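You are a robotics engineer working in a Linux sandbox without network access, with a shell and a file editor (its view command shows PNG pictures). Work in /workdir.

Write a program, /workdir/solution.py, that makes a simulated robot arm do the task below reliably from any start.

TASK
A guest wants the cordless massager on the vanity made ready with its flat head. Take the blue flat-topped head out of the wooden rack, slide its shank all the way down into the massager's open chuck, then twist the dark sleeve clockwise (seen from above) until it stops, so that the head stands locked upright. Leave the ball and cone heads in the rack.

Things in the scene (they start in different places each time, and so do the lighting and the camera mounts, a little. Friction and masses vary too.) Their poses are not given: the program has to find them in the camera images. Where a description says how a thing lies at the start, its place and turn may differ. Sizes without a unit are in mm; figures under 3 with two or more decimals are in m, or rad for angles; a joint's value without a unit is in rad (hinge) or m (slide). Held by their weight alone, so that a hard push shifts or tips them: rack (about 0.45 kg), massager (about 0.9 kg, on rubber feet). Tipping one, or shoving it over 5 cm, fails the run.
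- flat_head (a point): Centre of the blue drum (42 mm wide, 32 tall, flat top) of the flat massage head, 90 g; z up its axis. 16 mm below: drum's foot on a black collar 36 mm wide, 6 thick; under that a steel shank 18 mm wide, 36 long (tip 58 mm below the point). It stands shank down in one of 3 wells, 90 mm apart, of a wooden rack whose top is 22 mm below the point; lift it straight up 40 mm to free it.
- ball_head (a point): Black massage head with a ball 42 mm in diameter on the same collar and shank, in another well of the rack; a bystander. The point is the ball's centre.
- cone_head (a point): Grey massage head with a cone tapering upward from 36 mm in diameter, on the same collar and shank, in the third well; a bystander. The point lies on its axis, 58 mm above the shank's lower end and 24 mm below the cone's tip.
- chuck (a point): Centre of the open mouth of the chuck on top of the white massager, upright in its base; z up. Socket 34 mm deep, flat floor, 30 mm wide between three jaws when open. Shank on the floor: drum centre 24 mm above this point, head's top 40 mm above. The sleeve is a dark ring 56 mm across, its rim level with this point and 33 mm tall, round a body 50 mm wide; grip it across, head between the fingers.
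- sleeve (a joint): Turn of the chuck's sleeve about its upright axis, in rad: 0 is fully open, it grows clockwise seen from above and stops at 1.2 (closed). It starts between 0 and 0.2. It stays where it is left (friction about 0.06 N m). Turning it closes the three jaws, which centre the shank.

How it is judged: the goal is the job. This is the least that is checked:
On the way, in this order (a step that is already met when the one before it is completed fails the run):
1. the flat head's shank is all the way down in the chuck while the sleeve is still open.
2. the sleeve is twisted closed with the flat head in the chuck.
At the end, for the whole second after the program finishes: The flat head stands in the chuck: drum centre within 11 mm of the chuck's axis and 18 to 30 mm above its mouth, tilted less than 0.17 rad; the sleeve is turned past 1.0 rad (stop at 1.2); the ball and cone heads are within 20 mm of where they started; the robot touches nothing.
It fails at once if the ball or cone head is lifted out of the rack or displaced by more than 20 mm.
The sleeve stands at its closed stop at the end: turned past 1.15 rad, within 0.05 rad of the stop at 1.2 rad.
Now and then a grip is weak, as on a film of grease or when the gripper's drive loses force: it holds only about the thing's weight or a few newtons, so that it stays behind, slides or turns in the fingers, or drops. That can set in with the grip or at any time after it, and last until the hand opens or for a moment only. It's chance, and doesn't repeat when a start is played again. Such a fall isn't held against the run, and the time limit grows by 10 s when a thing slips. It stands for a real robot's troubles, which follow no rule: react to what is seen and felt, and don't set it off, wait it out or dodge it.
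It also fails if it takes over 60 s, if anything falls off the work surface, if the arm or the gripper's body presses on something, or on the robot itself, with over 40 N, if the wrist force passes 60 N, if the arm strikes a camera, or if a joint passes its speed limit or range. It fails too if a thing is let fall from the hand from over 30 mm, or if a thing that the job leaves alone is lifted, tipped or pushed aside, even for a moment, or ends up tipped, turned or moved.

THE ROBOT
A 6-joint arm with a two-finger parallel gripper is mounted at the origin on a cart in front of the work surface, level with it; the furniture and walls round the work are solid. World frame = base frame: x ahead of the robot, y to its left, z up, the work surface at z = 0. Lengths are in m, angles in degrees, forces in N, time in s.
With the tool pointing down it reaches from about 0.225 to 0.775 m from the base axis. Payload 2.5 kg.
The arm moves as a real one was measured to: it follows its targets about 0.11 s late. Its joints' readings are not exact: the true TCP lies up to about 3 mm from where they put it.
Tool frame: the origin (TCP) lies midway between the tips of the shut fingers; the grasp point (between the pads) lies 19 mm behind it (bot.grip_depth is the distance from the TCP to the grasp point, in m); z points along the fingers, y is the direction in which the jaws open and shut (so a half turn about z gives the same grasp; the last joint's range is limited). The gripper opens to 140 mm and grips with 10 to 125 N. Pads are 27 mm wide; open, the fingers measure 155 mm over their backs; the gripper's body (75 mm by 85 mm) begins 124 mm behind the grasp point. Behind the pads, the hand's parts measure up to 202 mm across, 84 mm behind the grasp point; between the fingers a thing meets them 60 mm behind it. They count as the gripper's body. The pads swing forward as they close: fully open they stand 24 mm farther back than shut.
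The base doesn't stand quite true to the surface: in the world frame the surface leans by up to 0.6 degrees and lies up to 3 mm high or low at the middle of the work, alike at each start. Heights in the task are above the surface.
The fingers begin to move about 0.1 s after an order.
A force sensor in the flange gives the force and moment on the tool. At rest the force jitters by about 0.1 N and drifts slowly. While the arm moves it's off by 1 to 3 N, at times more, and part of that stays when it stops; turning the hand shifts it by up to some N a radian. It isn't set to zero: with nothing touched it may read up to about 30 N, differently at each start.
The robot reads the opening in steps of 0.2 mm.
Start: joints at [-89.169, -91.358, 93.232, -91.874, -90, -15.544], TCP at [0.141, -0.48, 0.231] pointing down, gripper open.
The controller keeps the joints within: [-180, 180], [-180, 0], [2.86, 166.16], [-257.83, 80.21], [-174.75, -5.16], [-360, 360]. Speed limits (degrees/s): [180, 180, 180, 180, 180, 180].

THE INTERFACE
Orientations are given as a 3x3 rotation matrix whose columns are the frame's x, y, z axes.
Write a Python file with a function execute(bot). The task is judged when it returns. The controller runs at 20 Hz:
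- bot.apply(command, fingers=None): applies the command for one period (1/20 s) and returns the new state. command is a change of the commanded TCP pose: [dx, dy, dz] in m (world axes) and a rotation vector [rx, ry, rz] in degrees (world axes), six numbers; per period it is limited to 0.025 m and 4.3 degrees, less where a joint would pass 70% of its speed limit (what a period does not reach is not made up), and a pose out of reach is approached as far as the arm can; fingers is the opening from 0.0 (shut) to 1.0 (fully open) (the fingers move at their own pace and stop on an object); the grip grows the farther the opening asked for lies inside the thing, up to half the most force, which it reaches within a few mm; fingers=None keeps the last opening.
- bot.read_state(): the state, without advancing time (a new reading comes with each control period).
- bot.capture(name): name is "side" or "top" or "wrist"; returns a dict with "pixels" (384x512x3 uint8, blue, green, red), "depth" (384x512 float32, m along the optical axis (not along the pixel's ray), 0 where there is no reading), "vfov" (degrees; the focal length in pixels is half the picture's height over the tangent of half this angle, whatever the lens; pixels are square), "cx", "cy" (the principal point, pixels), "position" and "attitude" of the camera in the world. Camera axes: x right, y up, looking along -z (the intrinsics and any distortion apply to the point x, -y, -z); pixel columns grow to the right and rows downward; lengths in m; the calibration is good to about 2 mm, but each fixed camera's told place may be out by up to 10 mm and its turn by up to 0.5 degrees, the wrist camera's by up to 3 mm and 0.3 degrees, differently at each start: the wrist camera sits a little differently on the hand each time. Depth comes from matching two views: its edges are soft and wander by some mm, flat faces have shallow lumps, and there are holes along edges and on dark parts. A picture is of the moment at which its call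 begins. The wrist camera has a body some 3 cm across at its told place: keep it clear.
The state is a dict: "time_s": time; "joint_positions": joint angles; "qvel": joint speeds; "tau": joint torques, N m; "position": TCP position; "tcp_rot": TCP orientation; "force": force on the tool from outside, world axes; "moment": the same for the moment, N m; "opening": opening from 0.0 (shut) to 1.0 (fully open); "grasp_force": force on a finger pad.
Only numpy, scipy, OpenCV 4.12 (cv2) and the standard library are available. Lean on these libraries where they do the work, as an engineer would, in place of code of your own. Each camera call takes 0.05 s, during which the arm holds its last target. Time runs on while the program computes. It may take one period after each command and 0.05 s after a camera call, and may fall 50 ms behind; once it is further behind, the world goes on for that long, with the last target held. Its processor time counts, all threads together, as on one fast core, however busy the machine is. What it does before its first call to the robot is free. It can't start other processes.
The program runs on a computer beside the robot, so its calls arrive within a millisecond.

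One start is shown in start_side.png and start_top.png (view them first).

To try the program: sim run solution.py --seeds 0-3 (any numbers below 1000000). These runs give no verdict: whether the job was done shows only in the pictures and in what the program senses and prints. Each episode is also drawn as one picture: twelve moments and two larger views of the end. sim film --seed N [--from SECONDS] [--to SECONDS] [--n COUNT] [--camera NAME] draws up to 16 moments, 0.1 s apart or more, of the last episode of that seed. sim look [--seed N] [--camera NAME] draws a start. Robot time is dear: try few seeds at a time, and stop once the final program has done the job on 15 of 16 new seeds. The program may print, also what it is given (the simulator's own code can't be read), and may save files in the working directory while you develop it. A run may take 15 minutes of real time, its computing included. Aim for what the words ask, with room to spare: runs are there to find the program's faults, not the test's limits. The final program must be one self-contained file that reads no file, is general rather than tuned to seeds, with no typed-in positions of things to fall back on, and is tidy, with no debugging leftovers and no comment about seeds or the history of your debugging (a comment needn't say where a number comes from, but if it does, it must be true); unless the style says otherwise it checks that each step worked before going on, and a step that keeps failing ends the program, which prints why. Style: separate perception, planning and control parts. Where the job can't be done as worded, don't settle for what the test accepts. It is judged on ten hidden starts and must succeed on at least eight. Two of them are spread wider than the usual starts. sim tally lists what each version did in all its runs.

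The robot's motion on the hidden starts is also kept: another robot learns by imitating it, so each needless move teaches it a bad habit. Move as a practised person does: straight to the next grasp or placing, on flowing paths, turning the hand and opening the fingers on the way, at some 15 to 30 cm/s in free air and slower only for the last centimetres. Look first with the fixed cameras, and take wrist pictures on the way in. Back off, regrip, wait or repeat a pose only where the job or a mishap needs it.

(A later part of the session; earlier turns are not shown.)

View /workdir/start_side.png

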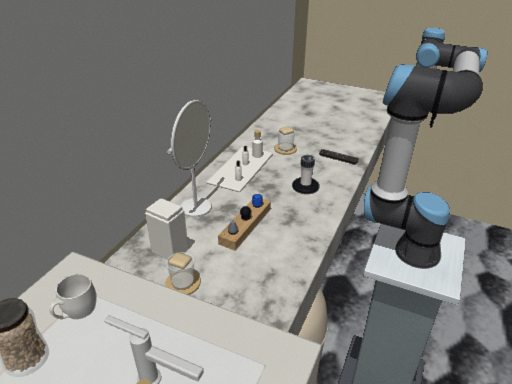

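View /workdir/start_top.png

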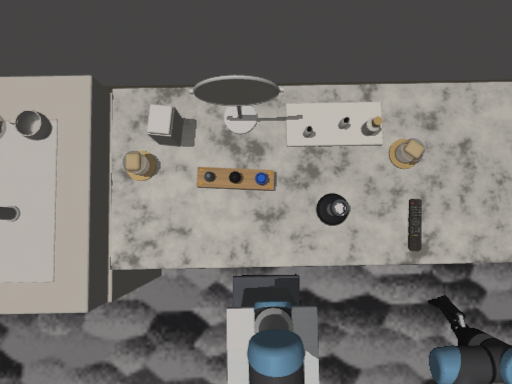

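```bash
cd /workdir; cat > solution.py <<'E'
"""Fit the blue flat head into the massager's chuck and twist the sleeve shut.

Parts: perception (pictures to poses), planning (poses to hand poses),
control (smooth, force-guarded motion) and the task's steps.
Lengths are in m, angles in rad, forces in N.
"""
from dataclasses import dataclass

import cv2
import numpy as np
from scipy import ndimage
from scipy.optimize import least_squares
from scipy.spatial.transform import Rotation

UP = np.array([0.0, 0.0, 1.0])

DRUM_RADIUS = 0.021
DRUM_HALF = 0.016           # half the drum's height
HEAD_TO_TIP = 0.058         # drum centre to the shank's tip
SEATED_HEIGHT = 0.024       # drum centre above the mouth, shank on the floor
SLEEVE_RADIUS = 0.028
SLEEVE_TRAVEL = (1.0, 1.2)  # least and most turn to the stop

PERIOD = 0.05
FULL_OPENING = 0.140
PAD_HALF_WIDTH = 0.0135
OPEN_SETBACK = 0.024        # fully open fingertips behind the TCP


class Failure(Exception):
    """A step did not work and the job cannot go on."""


def unit(v):
    return v / np.linalg.norm(v)


def level(v):
    """The horizontal part of a vector."""
    return v * [1.0, 1.0, 0.0]


def angle_between(a, b):
    return float(np.arccos(np.clip(unit(a) @ unit(b), -1.0, 1.0)))


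def turn(rotvec):
    return Rotation.from_rotvec(rotvec).as_matrix()


@dataclass
class Head:
    """Pose of the flat head: drum centre, and axis from shank to top."""
    centre: np.ndarray
    axis: np.ndarray

    @property
    def tip(self):
        return self.centre - HEAD_TO_TIP * self.axis

    def in_frame(self, origin, rot):
        return Head(rot.T @ (self.centre - origin), rot.T @ self.axis)


# ---------------------------------------------------------------- perception

class View:
    """One colour and depth picture, with the world point of each pixel."""

    def __init__(self, shot, shift=0.0):
        self.pixels = shot["pixels"]
        self.origin = np.asarray(shot["position"]) + shift
        self.rot = np.asarray(shot["attitude"]) * [1, -1, -1]
        self.principal = np.array([shot["cx"], shot["cy"]])
        rows, cols = shot["depth"].shape
        self.focal = rows / 2 / np.tan(np.radians(shot["vfov"]) / 2)
        depth = np.where(shot["depth"] > 0, shot["depth"], np.float32("nan"))
        x = np.float32((np.arange(cols) - shot["cx"]) / self.focal)
        y = np.float32((np.arange(rows) - shot["cy"]) / self.focal)
        local = cv2.merge([depth * x, depth * y[:, None], depth])
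        self.points = cv2.transform(local, np.c_[self.rot, self.origin])

    def project(self, points):
        local = (points - self.origin) @ self.rot
        return self.principal + self.focal * local[..., :2] / local[..., 2:]

    def on_plane(self, uv, point, normal):
        """Where the rays of the pixels uv meet a plane."""
        rays = np.c_[(uv - self.principal) / self.focal, np.ones(len(uv))] @ self.rot.T
        return self.origin + rays * ((point - self.origin) @ normal / (rays @ normal))[:, None]

    def around(self, point, radius):
        """Mask of the pixels within a horizontal distance of a point."""
        dx, dy = (self.points[..., i] - float(point[i]) for i in (0, 1))
        return dx * dx + dy * dy < radius ** 2

    def blue(self):
        b, g, r = cv2.split(np.float32(cv2.blur(self.pixels, (3, 3))))
        return (b > 1.6 * r + 8) & (b > 1.25 * g + 4)


def blobs(mask, least):
    """Masks of the connected regions of at least so many pixels, largest first."""
    _, labels, stats, _ = cv2.connectedComponentsWithStats(np.uint8(mask))
    areas = stats[1:, cv2.CC_STAT_AREA]
    return [labels == i + 1 for i in np.argsort(-areas) if areas[i] >= least]


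def filled(mask):
    hull = cv2.convexHull(cv2.findNonZero(np.uint8(mask)))
    return cv2.fillConvexPoly(np.zeros(mask.shape, np.uint8), hull, 1) > 0


def outline(mask):
    """Pixels along the convex outline of a mask."""
    contours, _ = cv2.findContours(np.uint8(filled(mask)), cv2.RETR_EXTERNAL, cv2.CHAIN_APPROX_NONE)
    return contours[0][:, 0]


def fit_plane(points, bands):
    """Point and upward normal of a plane, refitted to the points in each band."""
    inliers = points
    for band in bands:
        point = inliers.mean(axis=0, dtype=float)
        normal = np.linalg.eigh(np.cov(inliers.T))[1][:, 0]
        distance = np.abs((points - point) @ normal)
        inliers = points[distance <= max(band, np.percentile(distance, 30))]
    return point, normal * np.sign(normal[2])


def fit_disc(view, mask, point, normal):
    """Centre and radius of the round face that a mask shows in a known plane."""
    edge = view.on_plane(outline(mask), point, normal)
    basis = np.linalg.svd(normal[None])[2][1:]
    flat = (edge - point) @ basis.T
    fit = least_squares(lambda c: np.linalg.norm(flat - c[:2], axis=1) - c[2],
                        [*flat.mean(axis=0), np.ptp(flat[:, 0]) / 2],
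                        loss="soft_l1", f_scale=0.0005, max_nfev=15)
    return point + fit.x[:2] @ basis, fit.x[2]


class Scene:
    """The vanity as the top camera shows it, to a centimetre or two."""

    def __init__(self, view):
        ahead = view.points[..., 0] > 0.25
        near_surface = view.points[ahead & (np.abs(view.points[..., 2]) < 0.03)]
        self.surface, self.up = fit_plane(near_surface[::10], (0.01, 0.006, 0.005))
        height = np.where(ahead, self.height(view.points), np.nan)
        things = [m for m in blobs(height > 0.028, 100) if m.sum() < 5000]
        self.head, self.rack_axis = self._find_rack(view, height, things)
        self.mouth = self._find_massager(view, height, things)
        self.obstacles = view.points[height > 0.012]

    def height(self, points):
        return (points - self.surface) @ self.up

    @staticmethod
    def _find_rack(view, height, things):
        """The blue drum's centre, and the long axis of the rack under it."""
        for drum in blobs(view.blue() & (height > 0.045) & (height < 0.11), 25):
            top = np.median(view.points[drum], axis=0).astype(float)
            rack = max(things, key=lambda m: np.count_nonzero(m & drum))
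            deck = view.points[rack & (height < 0.055) & view.around(top, 0.24)]
            if len(deck) > 300:
                axis = np.linalg.eigh(np.cov(deck[:, :2].T))[1][:, 1]
                return top - DRUM_HALF * UP, np.r_[axis, 0.0]
        raise Failure("no blue head is seen in a rack")

    @staticmethod
    def _find_massager(view, height, things):
        """The top of the sleeve-wide post that has the darkest base round it."""
        brightness = cv2.cvtColor(view.pixels, cv2.COLOR_BGR2GRAY)
        candidates = []
        for thing in things:
            tall = np.percentile(height[thing], 90)
            top = view.points[thing & (height > tall - 0.02)]
            (x, y), radius = cv2.minEnclosingCircle(np.ascontiguousarray(top[:, :2]))
            if tall < 0.09 or not 0.6 < radius / SLEEVE_RADIUS < 1.5:
                continue
            mouth = np.array([x, y, np.percentile(top[:, 2], 80)])
            base = view.around(mouth, 0.05) & (height < 0.04)
            if base.any():
                candidates.append((np.median(brightness[base]), mouth))
        if not candidates:
            raise Failure("the massager is not seen")
        return min(candidates, key=lambda c: c[0])[1]


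def find_fingertip(grey, guess, inward):
    """Pixel of a dark fingertip's inner corner; inward is +1 if the gap is to its right."""
    reach, side = 12, 8
    steps = np.arange(-reach - side, reach + side + 1)
    u, v = np.round(guess).astype(int)
    patch = grey[np.ix_(v + steps, u - inward * steps)]  # finger at the lower right

    def drops(image):
        """Fall in brightness across the upright and the level edge of a corner at each pixel."""
        return [ndimage.uniform_filter1d(-np.gradient(image, axis=axis), side,
                                         axis=1 - axis, origin=-side // 2) for axis in (1, 0)]

    score = np.minimum(*drops(np.log(patch + 20)))[side:-side, side:-side]
    row, col = np.add(np.unravel_index(score.argmax(), score.shape), side)
    across, down = (np.maximum(d, 1e-6) for d in drops(patch))
    near = np.arange(-2, 3)
    return np.array([u - inward * np.average(steps[col + near], weights=across[row, col + near]),
                     v + np.average(steps[row + near], weights=down[row + near, col + 1])])


def wrist_mount_error(view, state):
    """True less told place of the wrist camera (tool axes), from the open fingertips."""
    rot, half = state["tcp_rot"], state["opening"] * FULL_OPENING / 2
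    corners = state["position"] + np.array(
        [[PAD_HALF_WIDTH, y, -OPEN_SETBACK] for y in (-half, half)]) @ rot.T
    grey = np.float32(cv2.cvtColor(view.pixels, cv2.COLOR_BGR2GRAY))
    seen = [find_fingertip(grey, uv, inward) for uv, inward in zip(view.project(corners), (1, -1))]
    fit = least_squares(lambda e: (view.project(corners - rot @ e) - seen).ravel(), np.zeros(3))
    plausible = np.linalg.norm(fit.x) < 0.008 and np.abs(fit.fun).max() < 2
    return fit.x if plausible else np.zeros(3)


def find_drum(view, near, reach):
    """Mask of the blue drum within reach of a point, or None."""
    blue = cv2.morphologyEx(np.uint8(view.blue()), cv2.MORPH_CLOSE, np.ones((9, 9), np.uint8))
    radius = view.focal * DRUM_RADIUS / np.linalg.norm(near - view.origin)
    valid = np.isfinite(view.points[..., 2])
    for blob in blobs(blue, 0.8 * radius ** 2):
        drum = filled(blob) & valid
        if drum.sum() > 20 and np.linalg.norm(np.median(view.points[drum], axis=0) - near) < reach:
            return drum
    return None


def find_head_by_top(view, near, reach):
    """Pose of the head from its flat top, or None if that does not face the camera."""
    drum = find_drum(view, near, reach)
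    if drum is None:
        return None
    inset = cv2.distanceTransform(np.uint8(filled(drum)), cv2.DIST_L2, 3)
    core = view.points[drum & (inset > 0.4 * inset.max())]
    if len(core) < 50:
        return None
    point, normal = fit_plane(core, (0.002, 0.0015, 0.001, 0.001, 0.001))
    top = drum.copy()
    top[drum] = np.abs((view.points[drum] - point) @ normal) < 0.003
    centre, radius = fit_disc(view, top, point, normal)
    flat = np.median(np.abs((core - point) @ normal)) < 0.001
    return Head(centre - DRUM_HALF * normal, normal) if flat and 0.017 < radius < 0.023 else None


def find_mouth(view, near):
    """Centre of the sleeve's rim, or None if the ring is not seen whole."""
    z = view.points[..., 2]
    region = view.around(near, 0.06) & (np.abs(z - near[2]) < 0.02)
    if region.sum() < 400:
        return None
    rim = region & (np.abs(z - np.percentile(z[region], 70)) < 0.003)
    rim &= np.any(blobs(rim, 60), axis=0)
    if rim.sum() < 300:
        return None
    centre, radius = fit_disc(view, rim, np.median(view.points[rim], axis=0).astype(float), UP)
    return centre if 0.0245 < radius < 0.030 else None


class Eyes:
    """The cameras; made while the fingers are fully open, to calibrate the wrist camera."""

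    def __init__(self, bot):
        self.bot = bot
        self.mount_error = wrist_mount_error(View(bot.capture("wrist")), bot.read_state())

    def fixed(self, name):
        return View(self.bot.capture(name))

    def wrist(self):
        """A wrist view, and the hand's position and attitude at its moment."""
        state = self.bot.read_state()
        view = View(self.bot.capture("wrist"), state["tcp_rot"] @ self.mount_error)
        return view, state["position"], state["tcp_rot"]


# ------------------------------------------------------------------ planning

HEAD_GRIP_DEPTH = 0.013     # TCP beyond the drum's centre
SLEEVE_GRIP_DEPTH = 0.027   # TCP below the sleeve's rim
TIP_CLEARANCE = 0.028       # shank's tip above the mouth on arrival
HEAD_IN_HAND = Head(np.array([0.0, 0.0, -HEAD_GRIP_DEPTH]), -UP)


def hand_down(heading):
    """Attitude of the hand pointing down, its camera side towards a heading."""
    x = unit(level(heading))
    return np.column_stack([x, np.cross(-UP, x), -UP])


def rack_attitude(scene):
    """Fingers across the rack, the camera on the massager's side."""
    return hand_down(scene.rack_axis * np.sign(scene.rack_axis @ (scene.mouth - scene.head)))


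def facing(rot, heading, slack):
    """The attitude turned about the vertical until its camera side is within slack of a heading."""
    x = np.cross(UP, rot[:, 1])
    off = np.arctan2(np.cross(x, heading)[2], level(x) @ heading)
    return turn(UP * (off - np.clip(off, -slack, slack))) @ rot


def uprighted(rot, held):
    """The nearest attitude that stands the held head upright."""
    return Rotation.align_vectors([UP], [rot @ held.axis])[0].as_matrix() @ rot


def tcp_for_tip(tip, rot, held):
    return tip - rot @ held.tip


def stands_in_chuck(head, mouth):
    offset = head.centre - mouth
    return (np.linalg.norm(offset[:2]) < 0.011 and abs(offset[2] - SEATED_HEIGHT) < 0.004
            and angle_between(head.axis, UP) < 0.17)


# ------------------------------------------------------------------- control

FREE_SPEED = 0.28
TURN_SPEED = 1.1


class Stroke:
    """A straight move and turn with smooth speed ramps."""

    def __init__(self, shift, rotvec, speed, turn_speed, ramp):
        self.shift, self.rotvec, self.ramp = shift, rotvec, ramp
        cruise = max(np.linalg.norm(shift) / speed, np.linalg.norm(rotvec) / turn_speed, ramp)
        self.duration = cruise + ramp
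        self.time = 0.0

    def share(self):
        def ramped(t):
            rising = np.clip(t, 0.0, self.ramp)
            return (rising - self.ramp / np.pi * np.sin(np.pi * rising / self.ramp)) / 2 + max(t - self.ramp, 0.0)
        cruise = self.duration - self.ramp
        return (ramped(self.time) - ramped(self.time - cruise)) / cruise


class Arm:
    """Drives the hand by strokes; those that overlap add up to one flowing path."""

    def __init__(self, bot):
        self.bot = bot
        self.state = bot.read_state()
        self.sent, self.sent_rot = self.position.copy(), self.state["tcp_rot"].copy()
        self.goal, self.goal_rot = self.sent, self.sent_rot
        self.strokes = []
        self.width = FULL_OPENING

    @property
    def position(self):
        return self.state["position"]

    @property
    def gap(self):
        return self.state["opening"] * FULL_OPENING

    def time_left(self):
        return max((s.duration - s.time for s in self.strokes), default=0.0)

    def move(self, goal, rot=None, speed=FREE_SPEED, turn_speed=TURN_SPEED, ramp=0.4):
        """Begin a stroke from the present goal to a new one."""
        rot = self.goal_rot if rot is None else rot
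        rotvec = Rotation.from_matrix(rot @ self.goal_rot.T).as_rotvec()
        self.strokes.append(Stroke(goal - self.goal, rotvec, speed, turn_speed, ramp))
        self.goal, self.goal_rot = goal, rot

    def nudge(self, shift=0.0, rotvec=(0.0, 0.0, 0.0)):
        """Shift the goal at once by a small step."""
        self.goal, self.goal_rot = self.goal + shift, turn(rotvec) @ self.goal_rot

    def halt(self):
        """Drop all strokes and hold the pose that the hand has reached."""
        self.strokes = []
        self.goal, self.goal_rot = self.position.copy(), self.state["tcp_rot"].copy()

    def tick(self):
        """Send one period's command."""
        target, rot = self.goal, self.goal_rot
        for stroke in reversed(self.strokes):
            stroke.time += PERIOD
            rest = 1.0 - stroke.share()
            target, rot = target - rest * stroke.shift, turn(-rest * stroke.rotvec) @ rot
        self.strokes = [s for s in self.strokes if s.time < s.duration - 1e-6]
        step = target - self.sent
        spin = Rotation.from_matrix(rot @ self.sent_rot.T).as_rotvec()
        scale = 1.0 / max(1.0, np.linalg.norm(step) / 0.022, np.linalg.norm(spin) / 0.07)
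        self.state = self.bot.apply(scale * np.r_[step, np.degrees(spin)], self.width / FULL_OPENING)
        self.sent, self.sent_rot = self.sent + scale * step, turn(scale * spin) @ self.sent_rot

    def run(self, lead=0.0, until=lambda: False):
        """Go on to lead seconds before the strokes end; True if until() came first."""
        while self.time_left() > lead:
            self.tick()
            if until():
                return True
        return False

    def wait(self, until, seconds):
        for _ in range(round(seconds / PERIOD)):
            if until():
                return True
            self.tick()
        return until()

    def grip(self, size):
        """Close on a thing of a known size; True if the fingers stop on it."""
        self.width = size - 0.008
        gaps = []

        def stopped():
            gaps.append(self.gap)
            return len(gaps) > 3 and gaps[-1] < size + 0.005 and gaps[-3] - gaps[-1] < 0.0005
        return self.wait(stopped, 1.5) and self.holds(size)

    def holds(self, size):
        return self.gap > size - 0.005

    def release(self, width, clear):
        """Start opening to a width, and return once the gap is past clear."""
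        self.width = width
        if not self.wait(lambda: self.gap > clear, 1.5):
            raise Failure("the fingers do not open")

    def push_guard(self, limit):
        """A test for an upward push on the hand, counted from now."""
        zero = self.state["force"][2]
        return lambda: self.state["force"][2] - zero > limit


# ---------------------------------------------------------------------- task

ATTEMPTS = 4
APPROACH_WIDTH = 0.078


class Job:
    def __init__(self, bot):
        self.eyes = Eyes(bot)
        self.scene = Scene(self.eyes.fixed("top"))
        self.arm = Arm(bot)
        self.mouth = self.scene.mouth
        self.held = HEAD_IN_HAND

    def run(self):
        arm, scene = self.arm, self.scene
        print('mount', self.eyes.mount_error*1e3, scene.head, scene.mouth, scene.up)
        arm.width = APPROACH_WIDTH
        arm.move(np.r_[scene.head[:2], self.mouth[2] + 0.055], rack_attitude(scene))
        arm.run(lead=0.45)
        arm.move(scene.head - HEAD_GRIP_DEPTH * UP, speed=0.16)
        arm.run(until=lambda: arm.position[2] < scene.head[2] + 0.105)
        head = find_head_by_top(self.eyes.wrist()[0], scene.head, 0.06)
        print(head)
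        arm.move(head.centre - HEAD_GRIP_DEPTH * UP, ramp=0.18)
        arm.run(lead=0.1)
        print(arm.grip(2*DRUM_RADIUS))
        above = tcp_for_tip(self.mouth + TIP_CLEARANCE*UP, arm.goal_rot, self.held)
        z0 = arm.goal[2]
        arm.move(np.r_[arm.goal[:2], above[2]], speed=0.22)
        arm.run(until=lambda: arm.sent[2] > z0+0.06)
        arm.move(above, facing(arm.goal_rot, level(above-arm.goal), 0.5))
        arm.run(until=lambda: np.linalg.norm(level(arm.position-self.mouth)) < 0.09)
        view, p, rot = self.eyes.wrist()
        self.mouth = find_mouth(view, self.mouth)
        h = find_head_by_top(view, p, 0.06).in_frame(p, rot)
        print(self.mouth, h)
        self.held = Head(h.centre + DRUM_HALF*(h.axis+UP), -UP)
        arm.move(tcp_for_tip(self.mouth + TIP_CLEARANCE*UP, arm.goal_rot, self.held), ramp=0.2)
        arm.run(lead=0.15)
        floor = self.mouth + (SEATED_HEIGHT-HEAD_TO_TIP)*UP
        arm.move(tcp_for_tip(floor + 0.002*UP, arm.goal_rot, self.held), speed=0.08, ramp=0.3)
        arm.run(lead=0.1)
        g = arm.push_guard(2.5)
        for i in range(25):
            arm.nudge(-0.0004*UP); arm.tick()
            if g(): break
        print('floor', (arm.position - tcp_for_tip(floor, arm.goal_rot, self.held))*1e3)
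        arm.halt()
        arm.release(APPROACH_WIDTH, 0.055)
        arm.move(self.mouth - SLEEVE_GRIP_DEPTH*UP, ramp=0.3)
        print(find_head_by_top(self.eyes.wrist()[0], self.mouth, 0.08).in_frame(self.mouth, np.eye(3)))
        arm.run(lead=0.1)
        print(arm.grip(2*SLEEVE_RADIUS))
        self.eyes.wrist()
        m0 = arm.state['moment'][2]
        arm.move(arm.goal, turn(-0.9*UP) @ arm.goal_rot, ramp=0.25)
        arm.run(lead=0.15)
        for i in range(36):
            arm.nudge(rotvec=-0.0125*UP); arm.tick()
            if arm.state['moment'][2]-m0 > 0.35: break
        arm.halt()
        self.eyes.wrist()
        arm.release(APPROACH_WIDTH, 0.062)
        arm.move(arm.goal+0.1*UP)
        arm.run()
        print(find_head_by_top(self.eyes.wrist()[0], self.mouth, 0.08).in_frame(self.mouth, np.eye(3)))


def execute(bot):
    try:
        Job(bot).run()
    except Failure as failure:
        print("Stopped:", failure)
E
cat > wrap.txt <<'E'

import pickle as _pk
np.set_printoptions(precision=4,suppress=True,linewidth=160)
_execute=execute
class _Log:
    def __init__(s,b): s.b=b;s.log=[];s.pics=[];s.grip_depth=b.grip_depth
    def read_state(s): return s.b.read_state()
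    def apply(s,c,f=None):
        st=s.b.apply(c,f);s.log.append((st,c,f));return st
    def capture(s,n):
        st=s.b.read_state();c=s.b.capture(n);s.pics.append(dict(c,state=st,name=n));return c
def execute(bot):
    L=_Log(bot)
    try: _execute(L)
    finally:
        k=int([p for p in L.pics if p['name']=='top'][0]['position'][0]*1e7)
        print('log',k,'t',L.b.read_state()['time_s'])
        _pk.dump((L.log,L.pics),open(f'/workdir/data/r{k}.pkl','wb'))
E
cat > dev.sh <<'E'
cat solution.py $2 wrap.txt > dev.py; sim run dev.py --seeds $1
E
cat > tr.py <<'E'
import pickle,sys,numpy as np
log,pics=pickle.load(open(f'data/r{sys.argv[1]}.pkl','rb'));a,b=map(float,sys.argv[2:4]);n=int(sys.argv[4]) if len(sys.argv)>4 else 1
for s,c,f in log[::n]:
    if a<=s['time_s']<=b:
        R=s['tcp_rot'];print('%5.2f p %6.1f %6.1f %6.1f yaw %6.3f w %4.1f gap %4.1f g %4.1f F %5.1f %5.1f %5.1f M %5.2f %5.2f %6.3f'%(s['time_s'],*s['position']*1e3,np.arctan2(R[1,0],R[0,0]),f*140,s['opening']*140,s['grasp_force'],*(s['force']-log[0][0]['force']),*(s['moment']-log[0][0]['moment'])))
E
sh dev.sh 0; python3 tr.py 4771326 0 .4;python3 tr.py 4771326 3.5 20
```

```text
seed 0: ran (14.1 s)
  peaks (forces smoothed over 0.04 s; joint_speed as a share of its limit): {'wrist_N': 15.51, 'joint_speed': 0.35}
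  printed:
    mount [ 1.3892 -0.6147  1.9609] [0.5637 0.1366 0.0631] [ 0.5059 -0.2264  0.1357] [ 0.0037 -0.009   1.    ]
    Head(centre=array([0.5595, 0.1367, 0.0638]), axis=array([ 0.0073, -0.0171,  0.9998]))
    True
    [ 0.5041 -0.2251  0.1389] Head(centre=array([ 0.0001,  0.0001, -0.0127]), axis=array([ 0.0227, -0.0001, -0.9997]))
    floor [ 0.0108 -0.0395  0.6157]
    Head(centre=array([0.0008, 0.0003, 0.0248]), axis=array([ 0.0042, -0.0228,  0.9997]))
    True
    Head(centre=array([-0.0009, -0.001 ,  0.0247]), axis=array([-0.0029,  0.0058,  1.    ]))
    log 4771326 t 12.8
seed 0 drawn, picture: /workdir/pics/film_8_0.png
1 run
 0.15 p  141.0 -479.7  231.2 yaw -1.285 w 78.0 gap 139.9 g  0.0 F   0.0   0.0   0.0 M  0.00  0.00  0.000
 0.20 p  141.0 -479.6  231.2 yaw -1.285 w 78.0 gap 139.9 g  0.0 F  -0.6  -0.4  -0.3 M -0.02  0.04 -0.011
 0.25 p  141.3 -479.2  231.2 yaw -1.286 w 78.0 gap 130.1 g  0.0 F  -0.6  -1.1  -0.5 M -0.09  0.07 -0.006
 0.30 p  142.2 -477.8  231.0 yaw -1.287 w 78.0 gap 117.7 g  0.0 F  -1.4  -1.9  -0.1 M -0.17  0.12 -0.008
 0.35 p  144.1 -475.0  230.8 yaw -1.290 w 78.0 gap 105.2 g  0.0 F  -1.1  -0.7   0.3 M -0.17  0.13 -0.008
 0.40 p  147.4 -470.4  230.4 yaw -1.294 w 78.0 gap 92.6 g  0.0 F  -1.2  -1.6   0.4 M -0.19  0.12 -0.010
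 3.50 p  562.3  136.7  127.6 yaw -1.829 w 78.0 gap 78.0 g  0.0 F   5.1  -1.6  -0.3 M  0.02 -0.19  0.006
 3.55 p  561.3  136.7  119.8 yaw -1.829 w 78.0 gap 78.0 g  0.0 F   4.6  -2.6  -0.5 M  0.02 -0.15  0.006
 3.60 p  560.6  136.7  111.9 yaw -1.829 w 78.0 gap 78.0 g  0.0 F   3.9  -2.7  -1.0 M -0.01 -0.15  0.008
 3.65 p  560.0  136.7  104.0 yaw -1.829 w 78.0 gap 78.0 g  0.0 F   4.1  -1.9  -0.4 M  0.02 -0.16  0.008
 3.70 p  559.8  136.7   96.1 yaw -1.829 w 78.0 gap 78.0 g  0.0 F   4.7  -2.4   0.0 M  0.02 -0.18  0.015
 3.75 p  559.7  136.7   88.1 yaw -1.829 w 78.0 gap 78.0 g  0.0 F   4.6  -2.0  -1.0 M  0.02 -0.16  0.009
 3.80 p  559.6  136.7   80.2 yaw -1.829 w 78.0 gap 78.0 g  0.0 F   4.8  -2.8   0.2 M -0.00 -0.18  0.004
 3.85 p  559.5  136.7   72.7 yaw -1.829 w 78.0 gap 78.0 g  0.0 F   4.6  -2.7   0.0 M -0.00 -0.18  0.016
 3.90 p  559.4  136.7   66.0 yaw -1.829 w 78.0 gap 78.0 g  0.0 F   4.9  -2.7  -1.3 M  0.00 -0.18  0.003
 3.95 p  559.4  136.7   60.5 yaw -1.829 w 78.0 gap 78.0 g  0.0 F   4.4  -2.1  -1.0 M  0.01 -0.17  0.007
 4.00 p  559.3  136.7   56.3 yaw -1.829 w 78.0 gap 78.0 g  0.0 F   3.9  -1.5  -0.8 M  0.02 -0.18  0.011
 4.05 p  559.3  136.7   53.5 yaw -1.829 w 34.0 gap 78.0 g  0.0 F   4.6  -1.9  -1.1 M  0.02 -0.18  0.010
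 4.10 p  559.3  136.7   51.9 yaw -1.829 w 34.0 gap 78.0 g  0.0 F   4.7  -2.3  -0.6 M  0.02 -0.18  0.006
 4.15 p  559.4  136.7   51.2 yaw -1.829 w 34.0 gap 68.1 g  0.0 F   4.6  -1.8  -0.3 M  0.01 -0.19  0.016
 4.20 p  559.4  136.7   50.9 yaw -1.829 w 34.0 gap 55.6 g  0.0 F   4.9  -1.9  -0.1 M  0.02 -0.19  0.014
 4.25 p  559.4  136.7   50.8 yaw -1.829 w 34.0 gap 43.2 g  0.0 F   5.2  -1.9  -0.0 M  0.02 -0.21  0.009
 4.30 p  559.8  136.8   51.2 yaw -1.829 w 34.0 gap 39.0 g 61.9 F   4.9  -1.7   4.2 M  0.13 -0.01  0.014
 4.35 p  559.8  136.8   51.2 yaw -1.829 w 34.0 gap 39.0 g 61.9 F   4.6  -2.1   4.7 M  0.07 -0.06  0.006
 4.40 p  559.8  136.7   51.2 yaw -1.829 w 34.0 gap 39.0 g 61.9 F   4.4  -1.8   4.6 M  0.08 -0.05  0.012
 4.45 p  559.8  136.8   51.2 yaw -1.829 w 34.0 gap 39.0 g 61.9 F   4.7  -1.7   4.1 M  0.07 -0.08  0.006
 4.50 p  559.8  136.7   51.2 yaw -1.829 w 34.0 gap 39.0 g 61.8 F   5.7  -1.9   1.9 M  0.06 -0.37  0.011
 4.55 p  559.5  136.7   51.4 yaw -1.829 w 34.0 gap 39.0 g 61.5 F   4.8  -1.7  -1.9 M  0.02 -0.17  0.015
 4.60 p  559.3  136.7   52.5 yaw -1.829 w 34.0 gap 39.0 g 61.5 F   4.8  -1.9  -2.2 M  0.01 -0.17  0.010
 4.65 p  559.2  136.7   55.0 yaw -1.829 w 34.0 gap 39.0 g 61.5 F   4.7  -2.3  -2.9 M  0.00 -0.17  0.013
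 4.70 p  559.1  136.7   59.4 yaw -1.829 w 34.0 gap 39.0 g 61.5 F   4.5  -2.3  -2.0 M  0.01 -0.19  0.011
 4.75 p  559.2  136.7   65.7 yaw -1.829 w 34.0 gap 39.0 g 61.5 F   4.6  -3.3  -2.4 M  0.00 -0.18  0.002
 4.80 p  559.2  136.7   73.8 yaw -1.829 w 34.0 gap 39.0 g 61.5 F   4.4  -2.2  -2.8 M  0.02 -0.17  0.022
 4.85 p  559.3  136.7   83.4 yaw -1.829 w 34.0 gap 39.0 g 61.5 F   4.8  -3.3  -2.4 M -0.00 -0.17  0.010
 4.90 p  559.5  136.7   93.8 yaw -1.829 w 34.0 gap 39.0 g 61.5 F   5.0  -2.6  -1.6 M  0.01 -0.18  0.015
 4.95 p  559.6  136.7  104.6 yaw -1.829 w 34.0 gap 39.0 g 61.5 F   5.1  -2.3  -1.8 M  0.01 -0.18  0.001
 5.00 p  559.6  136.6  115.6 yaw -1.829 w 34.0 gap 39.0 g 61.5 F   4.8  -2.4  -1.6 M  0.04 -0.17 -0.001
 5.05 p  559.6  136.1  126.5 yaw -1.829 w 34.0 gap 39.0 g 61.5 F   4.7  -1.8  -1.6 M  0.12 -0.19  0.015
 5.10 p  559.3  134.5  137.6 yaw -1.829 w 34.0 gap 39.0 g 61.5 F   3.8  -1.0  -2.0 M  0.19 -0.18  0.009
 5.15 p  558.8  131.1  148.6 yaw -1.829 w 34.0 gap 39.0 g 61.5 F   3.1  -1.2  -1.8 M  0.23 -0.19  0.004
 5.20 p  558.0  125.5  159.5 yaw -1.829 w 34.0 gap 39.0 g 61.5 F   4.9  -1.1  -2.3 M  0.27 -0.20  0.007
 5.25 p  556.9  117.5  170.3 yaw -1.829 w 34.0 gap 39.0 g 61.5 F   4.4  -2.7  -0.8 M  0.21 -0.19 -0.002
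 5.30 p  555.5  107.3  180.5 yaw -1.829 w 34.0 gap 39.0 g 61.5 F   5.9  -0.8  -1.5 M  0.21 -0.22  0.029
 5.35 p  553.8   95.2  189.4 yaw -1.829 w 34.0 gap 39.0 g 61.5 F   5.1  -1.4   1.1 M  0.10 -0.20  0.008
 5.40 p  551.9   82.1  196.7 yaw -1.829 w 34.0 gap 39.0 g 61.5 F   4.1  -1.5  -1.5 M  0.05 -0.18  0.017
 5.45 p  550.0   68.6  202.0 yaw -1.829 w 34.0 gap 39.0 g 61.5 F   4.3  -1.6   0.4 M  0.05 -0.18  0.017
 5.50 p  547.9   54.8  205.5 yaw -1.829 w 34.0 gap 39.0 g 61.5 F   4.1  -2.4  -0.6 M  0.04 -0.18  0.003
 5.55 p  545.8   41.0  207.3 yaw -1.829 w 34.0 gap 39.0 g 61.5 F   4.8  -1.2   0.9 M  0.05 -0.18  0.017
 5.60 p  543.7   27.2  208.2 yaw -1.829 w 34.0 gap 39.0 g 61.5 F   4.4  -1.6  -0.4 M  0.04 -0.17  0.019
 5.65 p  541.6   13.4  208.5 yaw -1.829 w 34.0 gap 39.0 g 61.5 F   4.0  -2.2  -0.3 M  0.01 -0.17  0.013
 5.70 p  539.5   -0.5  208.6 yaw -1.829 w 34.0 gap 39.0 g 61.5 F   4.9  -2.2  -1.2 M  0.02 -0.19  0.013
 5.75 p  537.5  -14.3  208.6 yaw -1.829 w 34.0 gap 39.0 g 61.5 F   5.0  -2.2  -0.9 M  0.04 -0.19  0.022
 5.80 p  535.4  -28.1  208.6 yaw -1.829 w 34.0 gap 39.0 g 61.5 F   4.7  -2.0  -1.2 M  0.02 -0.16  0.012
 5.85 p  533.4  -42.0  208.7 yaw -1.829 w 34.0 gap 39.0 g 61.5 F   5.0  -2.1  -1.5 M  0.03 -0.18  0.010
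 5.90 p  531.3  -55.8  208.6 yaw -1.829 w 34.0 gap 39.0 g 61.5 F   4.1  -3.5  -0.3 M -0.01 -0.15  0.005
 5.95 p  529.3  -69.7  208.6 yaw -1.829 w 34.0 gap 39.0 g 61.5 F   5.8  -2.0  -0.8 M  0.02 -0.19  0.017
 6.00 p  527.2  -83.5  208.6 yaw -1.829 w 34.0 gap 39.0 g 61.5 F   5.9  -1.3  -1.0 M  0.04 -0.18  0.013
 6.05 p  525.2  -97.3  208.6 yaw -1.829 w 34.0 gap 39.0 g 61.5 F   4.6  -2.0  -0.9 M  0.02 -0.17  0.017
 6.10 p  523.1 -111.2  208.6 yaw -1.829 w 34.0 gap 39.0 g 61.5 F   4.9  -1.1  -0.6 M  0.03 -0.16  0.019
 6.15 p  521.1 -125.0  208.6 yaw -1.829 w 34.0 gap 39.0 g 61.5 F   4.9  -1.5  -0.6 M  0.04 -0.19  0.020
 6.20 p  519.0 -138.9  208.6 yaw -1.829 w 34.0 gap 39.0 g 61.5 F   5.0  -2.1  -0.8 M  0.01 -0.19  0.016
 6.30 p  515.5 -161.8  208.5 yaw -1.830 w 34.0 gap 39.0 g 61.5 F   4.0  -2.0  -1.1 M  0.08 -0.17  0.011
 6.35 p  514.2 -170.6  208.6 yaw -1.830 w 34.0 gap 39.0 g 61.5 F   4.8  -0.8  -0.4 M  0.22 -0.21  0.021
 6.40 p  512.5 -181.5  208.7 yaw -1.829 w 34.0 gap 39.0 g 61.5 F   4.5  -2.0  -1.5 M  0.05 -0.19  0.011
 6.45 p  510.7 -192.8  209.1 yaw -1.829 w 34.0 gap 39.0 g 61.5 F   4.5  -2.3  -1.3 M -0.10 -0.18  0.018
 6.50 p  508.9 -203.1  209.6 yaw -1.830 w 34.0 gap 39.0 g 61.5 F   3.7  -3.7  -1.5 M -0.20 -0.14  0.004
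 6.55 p  507.2 -211.5  210.4 yaw -1.830 w 34.0 gap 39.0 g 61.5 F   3.6  -4.0  -1.3 M -0.21 -0.13  0.009
 6.60 p  505.9 -217.5  211.0 yaw -1.830 w 34.0 gap 39.0 g 61.5 F   4.4  -4.1  -0.9 M -0.21 -0.14  0.010
 6.65 p  505.1 -221.3  211.5 yaw -1.830 w 34.0 gap 39.0 g 61.5 F   4.8  -3.2  -1.2 M -0.15 -0.15  0.022
 6.70 p  504.7 -223.3  211.6 yaw -1.830 w 34.0 gap 39.0 g 61.5 F   5.2  -2.2  -0.8 M -0.07 -0.15  0.013
 6.75 p  504.4 -224.3  211.0 yaw -1.830 w 34.0 gap 39.0 g 61.5 F   4.8  -1.9  -0.4 M -0.02 -0.16  0.010
 6.80 p  504.4 -224.6  209.4 yaw -1.830 w 34.0 gap 39.0 g 61.5 F   4.0  -1.9  -0.6 M  0.01 -0.14  0.020
 6.85 p  504.4 -224.7  207.1 yaw -1.830 w 34.0 gap 39.0 g 61.5 F   5.2  -2.1  -0.4 M  0.02 -0.16  0.015
 6.90 p  504.4 -224.8  204.0 yaw -1.830 w 34.0 gap 39.0 g 61.5 F   4.3  -2.5   1.1 M  0.00 -0.18  0.012
 6.95 p  504.3 -224.8  200.4 yaw -1.829 w 34.0 gap 39.0 g 61.5 F   4.2  -2.5  -0.1 M -0.01 -0.16 -0.003
 7.00 p  504.3 -224.7  196.5 yaw -1.829 w 34.0 gap 39.0 g 61.5 F   4.4  -2.0  -1.2 M  0.01 -0.16  0.007
 7.05 p  504.3 -224.7  192.5 yaw -1.829 w 34.0 gap 39.0 g 61.5 F   4.6  -2.8  -0.5 M  0.00 -0.16  0.010
 7.10 p  504.3 -224.7  188.5 yaw -1.829 w 34.0 gap 39.0 g 61.5 F   4.5  -1.5  -0.4 M  0.02 -0.17  0.019
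 7.15 p  504.3 -224.7  184.6 yaw -1.829 w 34.0 gap 39.0 g 61.5 F   4.6  -2.3  -0.3 M -0.01 -0.18  0.003
 7.20 p  504.3 -224.7  180.6 yaw -1.829 w 34.0 gap 39.0 g 61.5 F   4.9  -1.5  -1.2 M  0.04 -0.19  0.012
 7.25 p  504.3 -224.7  176.6 yaw -1.829 w 34.0 gap 39.0 g 61.5 F   4.8  -2.6  -2.1 M -0.01 -0.19  0.001
 7.30 p  504.3 -224.7  172.6 yaw -1.829 w 34.0 gap 39.0 g 61.5 F   4.9  -3.1  -1.3 M -0.03 -0.19  0.002
 7.35 p  504.3 -224.7  168.6 yaw -1.829 w 34.0 gap 39.0 g 61.5 F   5.2  -2.3  -0.4 M -0.01 -0.18 -0.001
 7.40 p  504.3 -224.7  164.6 yaw -1.829 w 34.0 gap 39.0 g 61.5 F   4.8  -2.5  -0.5 M -0.01 -0.19  0.013
 7.45 p  504.3 -224.7  160.8 yaw -1.829 w 34.0 gap 39.0 g 61.5 F   5.1  -2.6  -1.6 M -0.01 -0.18  0.004
 7.50 p  504.2 -224.7  157.6 yaw -1.829 w 34.0 gap 39.0 g 61.5 F   5.2  -2.0  -0.9 M  0.02 -0.20  0.019
 7.55 p  504.2 -224.6  155.1 yaw -1.829 w 34.0 gap 39.0 g 61.5 F   5.1  -1.6  -1.2 M  0.03 -0.18  0.018
 7.60 p  504.2 -224.7  153.4 yaw -1.829 w 34.0 gap 39.0 g 61.5 F   5.2  -2.0  -1.4 M  0.01 -0.20  0.021
 7.65 p  504.2 -224.7  152.3 yaw -1.829 w 34.0 gap 39.0 g 61.5 F   5.1  -2.2  -1.2 M  0.01 -0.19  0.013
 7.70 p  504.2 -224.7  151.6 yaw -1.829 w 34.0 gap 39.0 g 61.5 F   5.1  -1.9  -1.2 M  0.02 -0.19  0.014
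 7.75 p  504.2 -224.7  151.1 yaw -1.829 w 34.0 gap 39.0 g 61.5 F   5.0  -1.8  -1.5 M  0.02 -0.19  0.014
 7.80 p  504.3 -224.8  150.9 yaw -1.829 w 34.0 gap 39.0 g 62.2 F   3.7  -0.5   7.1 M  0.45  0.52  0.021
 7.85 p  504.4 -224.8  150.8 yaw -1.829 w 78.0 gap 39.0 g 62.5 F   2.9  -0.6   9.6 M  0.58  0.71  0.026
 7.90 p  504.4 -224.8  150.9 yaw -1.829 w 78.0 gap 39.0 g 62.2 F   4.2  -0.9   3.9 M  0.30  0.20  0.017
 7.95 p  504.3 -224.8  150.8 yaw -1.829 w 78.0 gap 49.0 g  0.0 F   5.3  -1.8  -0.3 M  0.02 -0.19  0.018
 8.00 p  504.3 -224.8  150.8 yaw -1.829 w 78.0 gap 61.4 g  0.0 F   5.2  -1.8  -0.1 M  0.02 -0.19  0.019
 8.10 p  504.3 -224.8  150.9 yaw -1.829 w 78.0 gap 77.9 g  0.0 F   5.6  -1.6   0.0 M  0.02 -0.19  0.018
 8.15 p  504.3 -224.8  150.8 yaw -1.829 w 78.0 gap 78.0 g  0.0 F   5.2  -1.7   0.1 M  0.02 -0.20  0.016
 8.20 p  504.4 -224.8  150.4 yaw -1.829 w 78.0 gap 78.0 g  0.0 F   5.2  -2.2   0.4 M  0.01 -0.19  0.011
 8.25 p  504.4 -224.9  149.2 yaw -1.829 w 78.0 gap 78.0 g  0.0 F   4.6  -2.8   1.2 M -0.00 -0.18  0.009
 8.30 p  504.4 -224.9  146.7 yaw -1.829 w 78.0 gap 78.0 g  0.0 F   5.0  -2.4   1.0 M  0.01 -0.18  0.009
 8.35 p  504.5 -225.0  142.8 yaw -1.829 w 78.0 gap 78.0 g  0.0 F   4.4  -3.2   1.3 M -0.01 -0.18  0.005
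 8.40 p  504.4 -225.0  137.7 yaw -1.829 w 78.0 gap 78.0 g  0.0 F   4.3  -2.2   0.8 M  0.03 -0.16  0.015
 8.45 p  504.3 -225.1  131.8 yaw -1.829 w 78.0 gap 78.0 g  0.0 F   4.5  -1.9   0.7 M  0.01 -0.18  0.011
 8.50 p  504.2 -225.0  125.9 yaw -1.829 w 78.0 gap 78.0 g  0.0 F   5.2  -1.7  -0.4 M  0.01 -0.20  0.016
 8.55 p  504.1 -225.0  120.7 yaw -1.829 w 78.0 gap 78.0 g  0.0 F   4.4  -2.0  -0.8 M  0.02 -0.17  0.009
 8.60 p  504.0 -225.0  116.7 yaw -1.829 w 78.0 gap 78.0 g  0.0 F   5.0  -3.0  -1.2 M -0.01 -0.18  0.006
 8.65 p  503.9 -225.0  114.1 yaw -1.829 w 48.0 gap 78.0 g  0.0 F   4.6  -3.0  -0.8 M -0.00 -0.17  0.009
 8.70 p  504.0 -225.0  112.8 yaw -1.829 w 48.0 gap 78.0 g  0.0 F   4.6  -2.3  -0.2 M  0.01 -0.17  0.011
 8.75 p  504.0 -225.1  112.2 yaw -1.829 w 48.0 gap 68.1 g  0.0 F   4.8  -2.2  -0.5 M  0.01 -0.19  0.015
 8.80 p  503.8 -225.1  112.0 yaw -1.829 w 48.0 gap 55.9 g 14.4 F -10.8   1.8  14.1 M  1.05  3.80 -0.027
 8.85 p  503.8 -225.2  112.4 yaw -1.829 w 48.0 gap 53.6 g 61.2 F  -2.2   1.0  10.4 M  1.06  2.29 -0.005
 8.90 p  503.8 -225.2  112.4 yaw -1.829 w 48.0 gap 53.6 g 61.3 F  -2.3   0.9  10.9 M  1.01  2.22 -0.011
 8.95 p  503.8 -225.2  112.4 yaw -1.829 w 48.0 gap 53.6 g 61.3 F  -2.5   1.1  11.2 M  1.03  2.25 -0.005
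 9.05 p  503.8 -225.2  112.4 yaw -1.830 w 48.0 gap 53.6 g 61.2 F  -2.2   0.6  10.8 M  1.02  2.24 -0.000
 9.10 p  503.8 -225.2  112.4 yaw -1.831 w 48.0 gap 53.6 g 61.2 F  -2.4   1.1  11.0 M  1.04  2.27  0.083
 9.15 p  503.8 -225.2  112.4 yaw -1.836 w 48.0 gap 53.6 g 61.2 F  -1.9   0.8  11.2 M  1.01  2.23  0.085
 9.20 p  503.8 -225.2  112.4 yaw -1.851 w 48.0 gap 53.6 g 61.2 F  -1.9   0.1  11.3 M  0.99  2.25  0.083
 9.25 p  503.8 -225.1  112.4 yaw -1.879 w 48.0 gap 53.6 g 61.2 F  -2.0   0.3  11.8 M  1.03  2.32  0.092
 9.30 p  503.8 -225.1  112.4 yaw -1.919 w 48.0 gap 53.6 g 61.2 F  -1.4  -0.3  11.1 M  1.03  2.30  0.098
 9.35 p  503.8 -225.1  112.4 yaw -1.967 w 48.0 gap 53.6 g 61.2 F  -0.4  -0.3  10.9 M  1.07  2.36  0.105
 9.40 p  503.7 -225.1  112.4 yaw -2.019 w 48.0 gap 53.6 g 61.2 F  -2.0  -1.1  11.7 M  1.09  2.47  0.097
 9.45 p  503.7 -225.1  112.4 yaw -2.072 w 48.0 gap 53.6 g 61.2 F  -1.0  -1.1  11.9 M  1.11  2.46  0.093
 9.50 p  503.7 -225.1  112.4 yaw -2.127 w 48.0 gap 53.6 g 61.3 F  -1.1  -1.2  11.4 M  1.16  2.52  0.102
 9.55 p  503.7 -225.1  112.4 yaw -2.182 w 48.0 gap 53.6 g 61.3 F  -0.9  -1.9  11.8 M  1.14  2.50  0.106
 9.60 p  503.7 -225.1  112.4 yaw -2.236 w 48.0 gap 53.6 g 61.3 F  -0.1  -3.1  12.8 M  1.17  2.55  0.100
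 9.65 p  503.7 -225.1  112.4 yaw -2.291 w 48.0 gap 53.6 g 61.3 F  -0.5  -4.0  12.6 M  1.17  2.59  0.079
 9.70 p  503.7 -225.1  112.4 yaw -2.346 w 48.0 gap 53.6 g 61.3 F  -0.0  -3.6  11.9 M  1.21  2.56  0.098
 9.75 p  503.7 -225.1  112.4 yaw -2.401 w 48.0 gap 53.6 g 61.3 F  -0.6  -4.5  12.3 M  1.23  2.60  0.100
 9.80 p  503.7 -225.1  112.4 yaw -2.456 w 48.0 gap 53.6 g 61.3 F   0.2  -4.0  12.7 M  1.26  2.55  0.107
 9.85 p  503.7 -225.0  112.4 yaw -2.511 w 48.0 gap 53.6 g 61.3 F   0.2  -4.6  13.2 M  1.28  2.58  0.115
 9.90 p  503.7 -225.1  112.4 yaw -2.566 w 48.0 gap 53.6 g 61.3 F  -0.6  -5.0  12.7 M  1.27  2.56  0.098
 9.95 p  503.7 -225.0  112.4 yaw -2.618 w 48.0 gap 53.6 g 61.3 F  -0.2  -5.8  12.5 M  1.28  2.56  0.106
10.00 p  503.7 -225.0  112.4 yaw -2.662 w 48.0 gap 53.6 g 61.3 F  -0.5  -6.1  11.9 M  1.30  2.60  0.090
10.05 p  503.7 -225.0  112.4 yaw -2.698 w 48.0 gap 53.6 g 61.3 F  -0.2  -5.5  12.3 M  1.32  2.50  0.094
10.10 p  503.7 -225.0  112.4 yaw -2.726 w 48.0 gap 53.6 g 61.3 F   0.4  -6.4  13.4 M  1.30  2.51  0.098
10.15 p  503.7 -225.0  112.4 yaw -2.747 w 48.0 gap 53.6 g 61.3 F   0.6  -6.3  12.7 M  1.30  2.52  0.099
10.20 p  503.7 -225.0  112.4 yaw -2.763 w 48.0 gap 53.6 g 61.3 F  -0.2  -7.2  12.2 M  1.29  2.53  0.098
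10.25 p  503.7 -225.0  112.4 yaw -2.777 w 48.0 gap 53.6 g 61.3 F  -0.3  -7.4  12.8 M  1.30  2.48  0.106
10.30 p  503.7 -225.0  112.4 yaw -2.790 w 48.0 gap 53.6 g 61.3 F   0.3  -7.8  12.9 M  1.29  2.48  0.110
10.35 p  503.7 -225.0  112.4 yaw -2.803 w 48.0 gap 53.6 g 61.3 F  -0.1  -8.0  12.6 M  1.27  2.48  0.095
10.40 p  503.7 -225.0  112.4 yaw -2.816 w 48.0 gap 53.6 g 61.3 F  -0.2  -7.2  12.7 M  1.30  2.48  0.103
10.45 p  503.7 -225.0  112.4 yaw -2.828 w 48.0 gap 53.6 g 61.3 F  -0.1  -7.0  12.2 M  1.31  2.46  0.096
10.50 p  503.7 -225.0  112.4 yaw -2.841 w 48.0 gap 53.6 g 61.3 F  -0.1  -7.3  12.8 M  1.30  2.47  0.097
10.55 p  503.7 -225.0  112.4 yaw -2.853 w 48.0 gap 53.6 g 61.3 F  -0.1  -7.6  12.8 M  1.30  2.46  0.102
10.60 p  503.7 -225.0  112.4 yaw -2.866 w 48.0 gap 53.6 g 61.3 F   0.4  -8.0  13.1 M  1.28  2.44  0.097
10.65 p  503.7 -225.0  112.4 yaw -2.878 w 48.0 gap 53.6 g 61.3 F   0.4  -8.4  13.1 M  1.28  2.43  0.107
10.70 p  503.7 -225.0  112.4 yaw -2.891 w 48.0 gap 53.6 g 61.3 F   0.5  -8.2  13.0 M  1.29  2.42  0.098
10.75 p  503.7 -225.0  112.4 yaw -2.903 w 48.0 gap 53.6 g 61.3 F  -0.7  -8.4  12.9 M  1.28  2.44  0.093
10.80 p  503.7 -225.0  112.4 yaw -2.916 w 48.0 gap 53.6 g 61.3 F  -0.5  -8.6  12.8 M  1.27  2.42  0.099
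10.85 p  503.7 -225.0  112.4 yaw -2.928 w 48.0 gap 53.6 g 61.3 F  -0.5  -8.5  12.9 M  1.28  2.42  0.096
10.90 p  503.7 -225.0  112.4 yaw -2.941 w 48.0 gap 53.6 g 61.3 F   0.0  -8.5  12.8 M  1.27  2.40  0.103
10.95 p  503.7 -225.0  112.4 yaw -2.953 w 48.0 gap 53.6 g 61.3 F   0.0  -8.8  12.1 M  1.28  2.39  0.106
11.00 p  503.7 -225.0  112.4 yaw -2.966 w 48.0 gap 53.6 g 61.3 F   0.3  -8.8  11.7 M  1.27  2.39  0.108
11.05 p  503.7 -225.0  112.4 yaw -2.978 w 48.0 gap 53.6 g 61.3 F   0.1  -9.1  12.3 M  1.25  2.38  0.103
11.10 p  503.7 -225.0  112.4 yaw -2.991 w 48.0 gap 53.6 g 61.3 F  -0.5 -10.0  12.1 M  1.25  2.38  0.099
11.15 p  503.7 -225.0  112.4 yaw -3.003 w 48.0 gap 53.6 g 61.3 F  -0.9  -9.5  11.8 M  1.24  2.37  0.095
11.20 p  503.9 -225.0  112.4 yaw -3.016 w 48.0 gap 53.6 g 61.3 F   2.9 -11.0   8.2 M  0.57  1.08  0.282
11.25 p  504.1 -225.1  112.4 yaw -3.028 w 48.0 gap 53.6 g 61.5 F   4.7 -12.4   7.3 M  0.26  0.52  0.314
11.30 p  504.2 -225.2  112.4 yaw -3.040 w 48.0 gap 53.6 g 61.5 F   5.3 -13.1   6.9 M  0.10  0.20  0.324
11.35 p  504.3 -225.3  112.4 yaw -3.053 w 48.0 gap 53.6 g 61.6 F   5.8 -13.0   6.3 M  0.01  0.01  0.316
11.40 p  504.3 -225.3  112.4 yaw -3.065 w 48.0 gap 53.6 g 61.6 F   6.5 -13.6   6.6 M -0.08 -0.12  0.304
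11.45 p  504.4 -225.3  112.4 yaw -3.078 w 48.0 gap 53.6 g 61.6 F   6.8 -13.8   5.8 M -0.13 -0.20  0.311
11.50 p  504.4 -225.3  112.4 yaw -3.090 w 48.0 gap 53.6 g 61.6 F   6.8 -13.7   5.4 M -0.15 -0.23  0.306
11.55 p  504.4 -225.3  112.4 yaw -3.103 w 48.0 gap 53.6 g 61.6 F   7.4 -13.5   6.1 M -0.17 -0.25  0.312
11.60 p  504.4 -225.3  112.4 yaw -3.115 w 48.0 gap 53.6 g 61.6 F   6.8 -14.0   6.4 M -0.19 -0.26  0.305
11.65 p  504.4 -225.3  112.4 yaw -3.128 w 48.0 gap 53.6 g 61.6 F   7.0 -14.1   6.7 M -0.20 -0.28  0.299
11.70 p  504.4 -225.3  112.4 yaw -3.140 w 48.0 gap 53.6 g 61.6 F   7.1 -14.7   6.0 M -0.22 -0.29  0.305
11.75 p  504.4 -225.3  112.5 yaw  3.130 w 48.0 gap 53.6 g 61.6 F   7.3 -15.3   6.2 M -0.23 -0.29  0.308
11.85 p  504.4 -225.3  112.5 yaw  3.112 w 78.0 gap 53.6 g 61.7 F   7.0 -15.0   5.5 M -0.24 -0.29  0.288
11.90 p  504.4 -225.3  112.5 yaw  3.117 w 78.0 gap 53.6 g 62.0 F   8.0 -15.0   2.4 M -0.23 -0.37 -0.019
11.95 p  504.2 -225.2  112.2 yaw  3.124 w 78.0 gap 63.6 g  0.0 F   7.9 -14.5  -0.5 M -0.32 -0.44  0.036
12.00 p  504.3 -225.3  112.4 yaw  3.127 w 78.0 gap 75.7 g  0.0 F   7.5 -14.7  -0.2 M -0.35 -0.44  0.038
12.05 p  504.4 -225.3  112.5 yaw  3.129 w 78.0 gap 77.9 g  0.0 F   7.0 -14.7  -0.8 M -0.34 -0.44  0.040
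12.10 p  504.3 -225.3  113.0 yaw  3.130 w 78.0 gap 78.0 g  0.0 F   7.2 -14.9  -1.1 M -0.35 -0.44  0.033
12.15 p  504.3 -225.2  114.4 yaw  3.130 w 78.0 gap 78.0 g  0.0 F   7.8 -14.8  -1.5 M -0.35 -0.45  0.031
12.20 p  504.2 -225.2  117.4 yaw  3.130 w 78.0 gap 78.0 g  0.0 F   7.1 -14.5  -1.1 M -0.32 -0.43  0.029
12.25 p  504.2 -225.2  122.4 yaw  3.130 w 78.0 gap 78.0 g  0.0 F   6.6 -13.5  -1.5 M -0.32 -0.41  0.018
12.30 p  504.2 -225.2  129.6 yaw  3.130 w 78.0 gap 78.0 g  0.0 F   6.6 -14.1  -2.1 M -0.33 -0.43  0.028
12.35 p  504.3 -225.2  138.8 yaw  3.130 w 78.0 gap 78.0 g  0.0 F   7.2 -14.1  -1.3 M -0.34 -0.42  0.023
12.40 p  504.4 -225.3  149.7 yaw  3.130 w 78.0 gap 78.0 g  0.0 F   6.1 -14.1  -1.9 M -0.33 -0.42  0.033
12.45 p  504.5 -225.4  161.4 yaw  3.130 w 78.0 gap 78.0 g  0.0 F   5.9 -14.5   0.2 M -0.35 -0.42  0.027
12.50 p  504.6 -225.5  173.3 yaw  3.130 w 78.0 gap 78.0 g  0.0 F   7.3 -13.8   0.1 M -0.34 -0.45  0.023
12.55 p  504.7 -225.6  184.3 yaw  3.130 w 78.0 gap 78.0 g  0.0 F   7.0 -13.9   1.3 M -0.34 -0.43  0.024
12.60 p  504.7 -225.6  193.8 yaw  3.130 w 78.0 gap 78.0 g  0.0 F   7.5 -14.0   1.2 M -0.34 -0.43  0.021
12.65 p  504.7 -225.6  201.3 yaw  3.130 w 78.0 gap 78.0 g  0.0 F   7.4 -14.4   1.1 M -0.33 -0.44  0.034
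12.70 p  504.7 -225.6  206.6 yaw  3.130 w 78.0 gap 78.0 g  0.0 F   7.1 -14.7   0.8 M -0.33 -0.43  0.026
12.75 p  504.6 -225.5  209.8 yaw  3.130 w 78.0 gap 78.0 g  0.0 F   6.5 -14.4   1.2 M -0.33 -0.41  0.027
```

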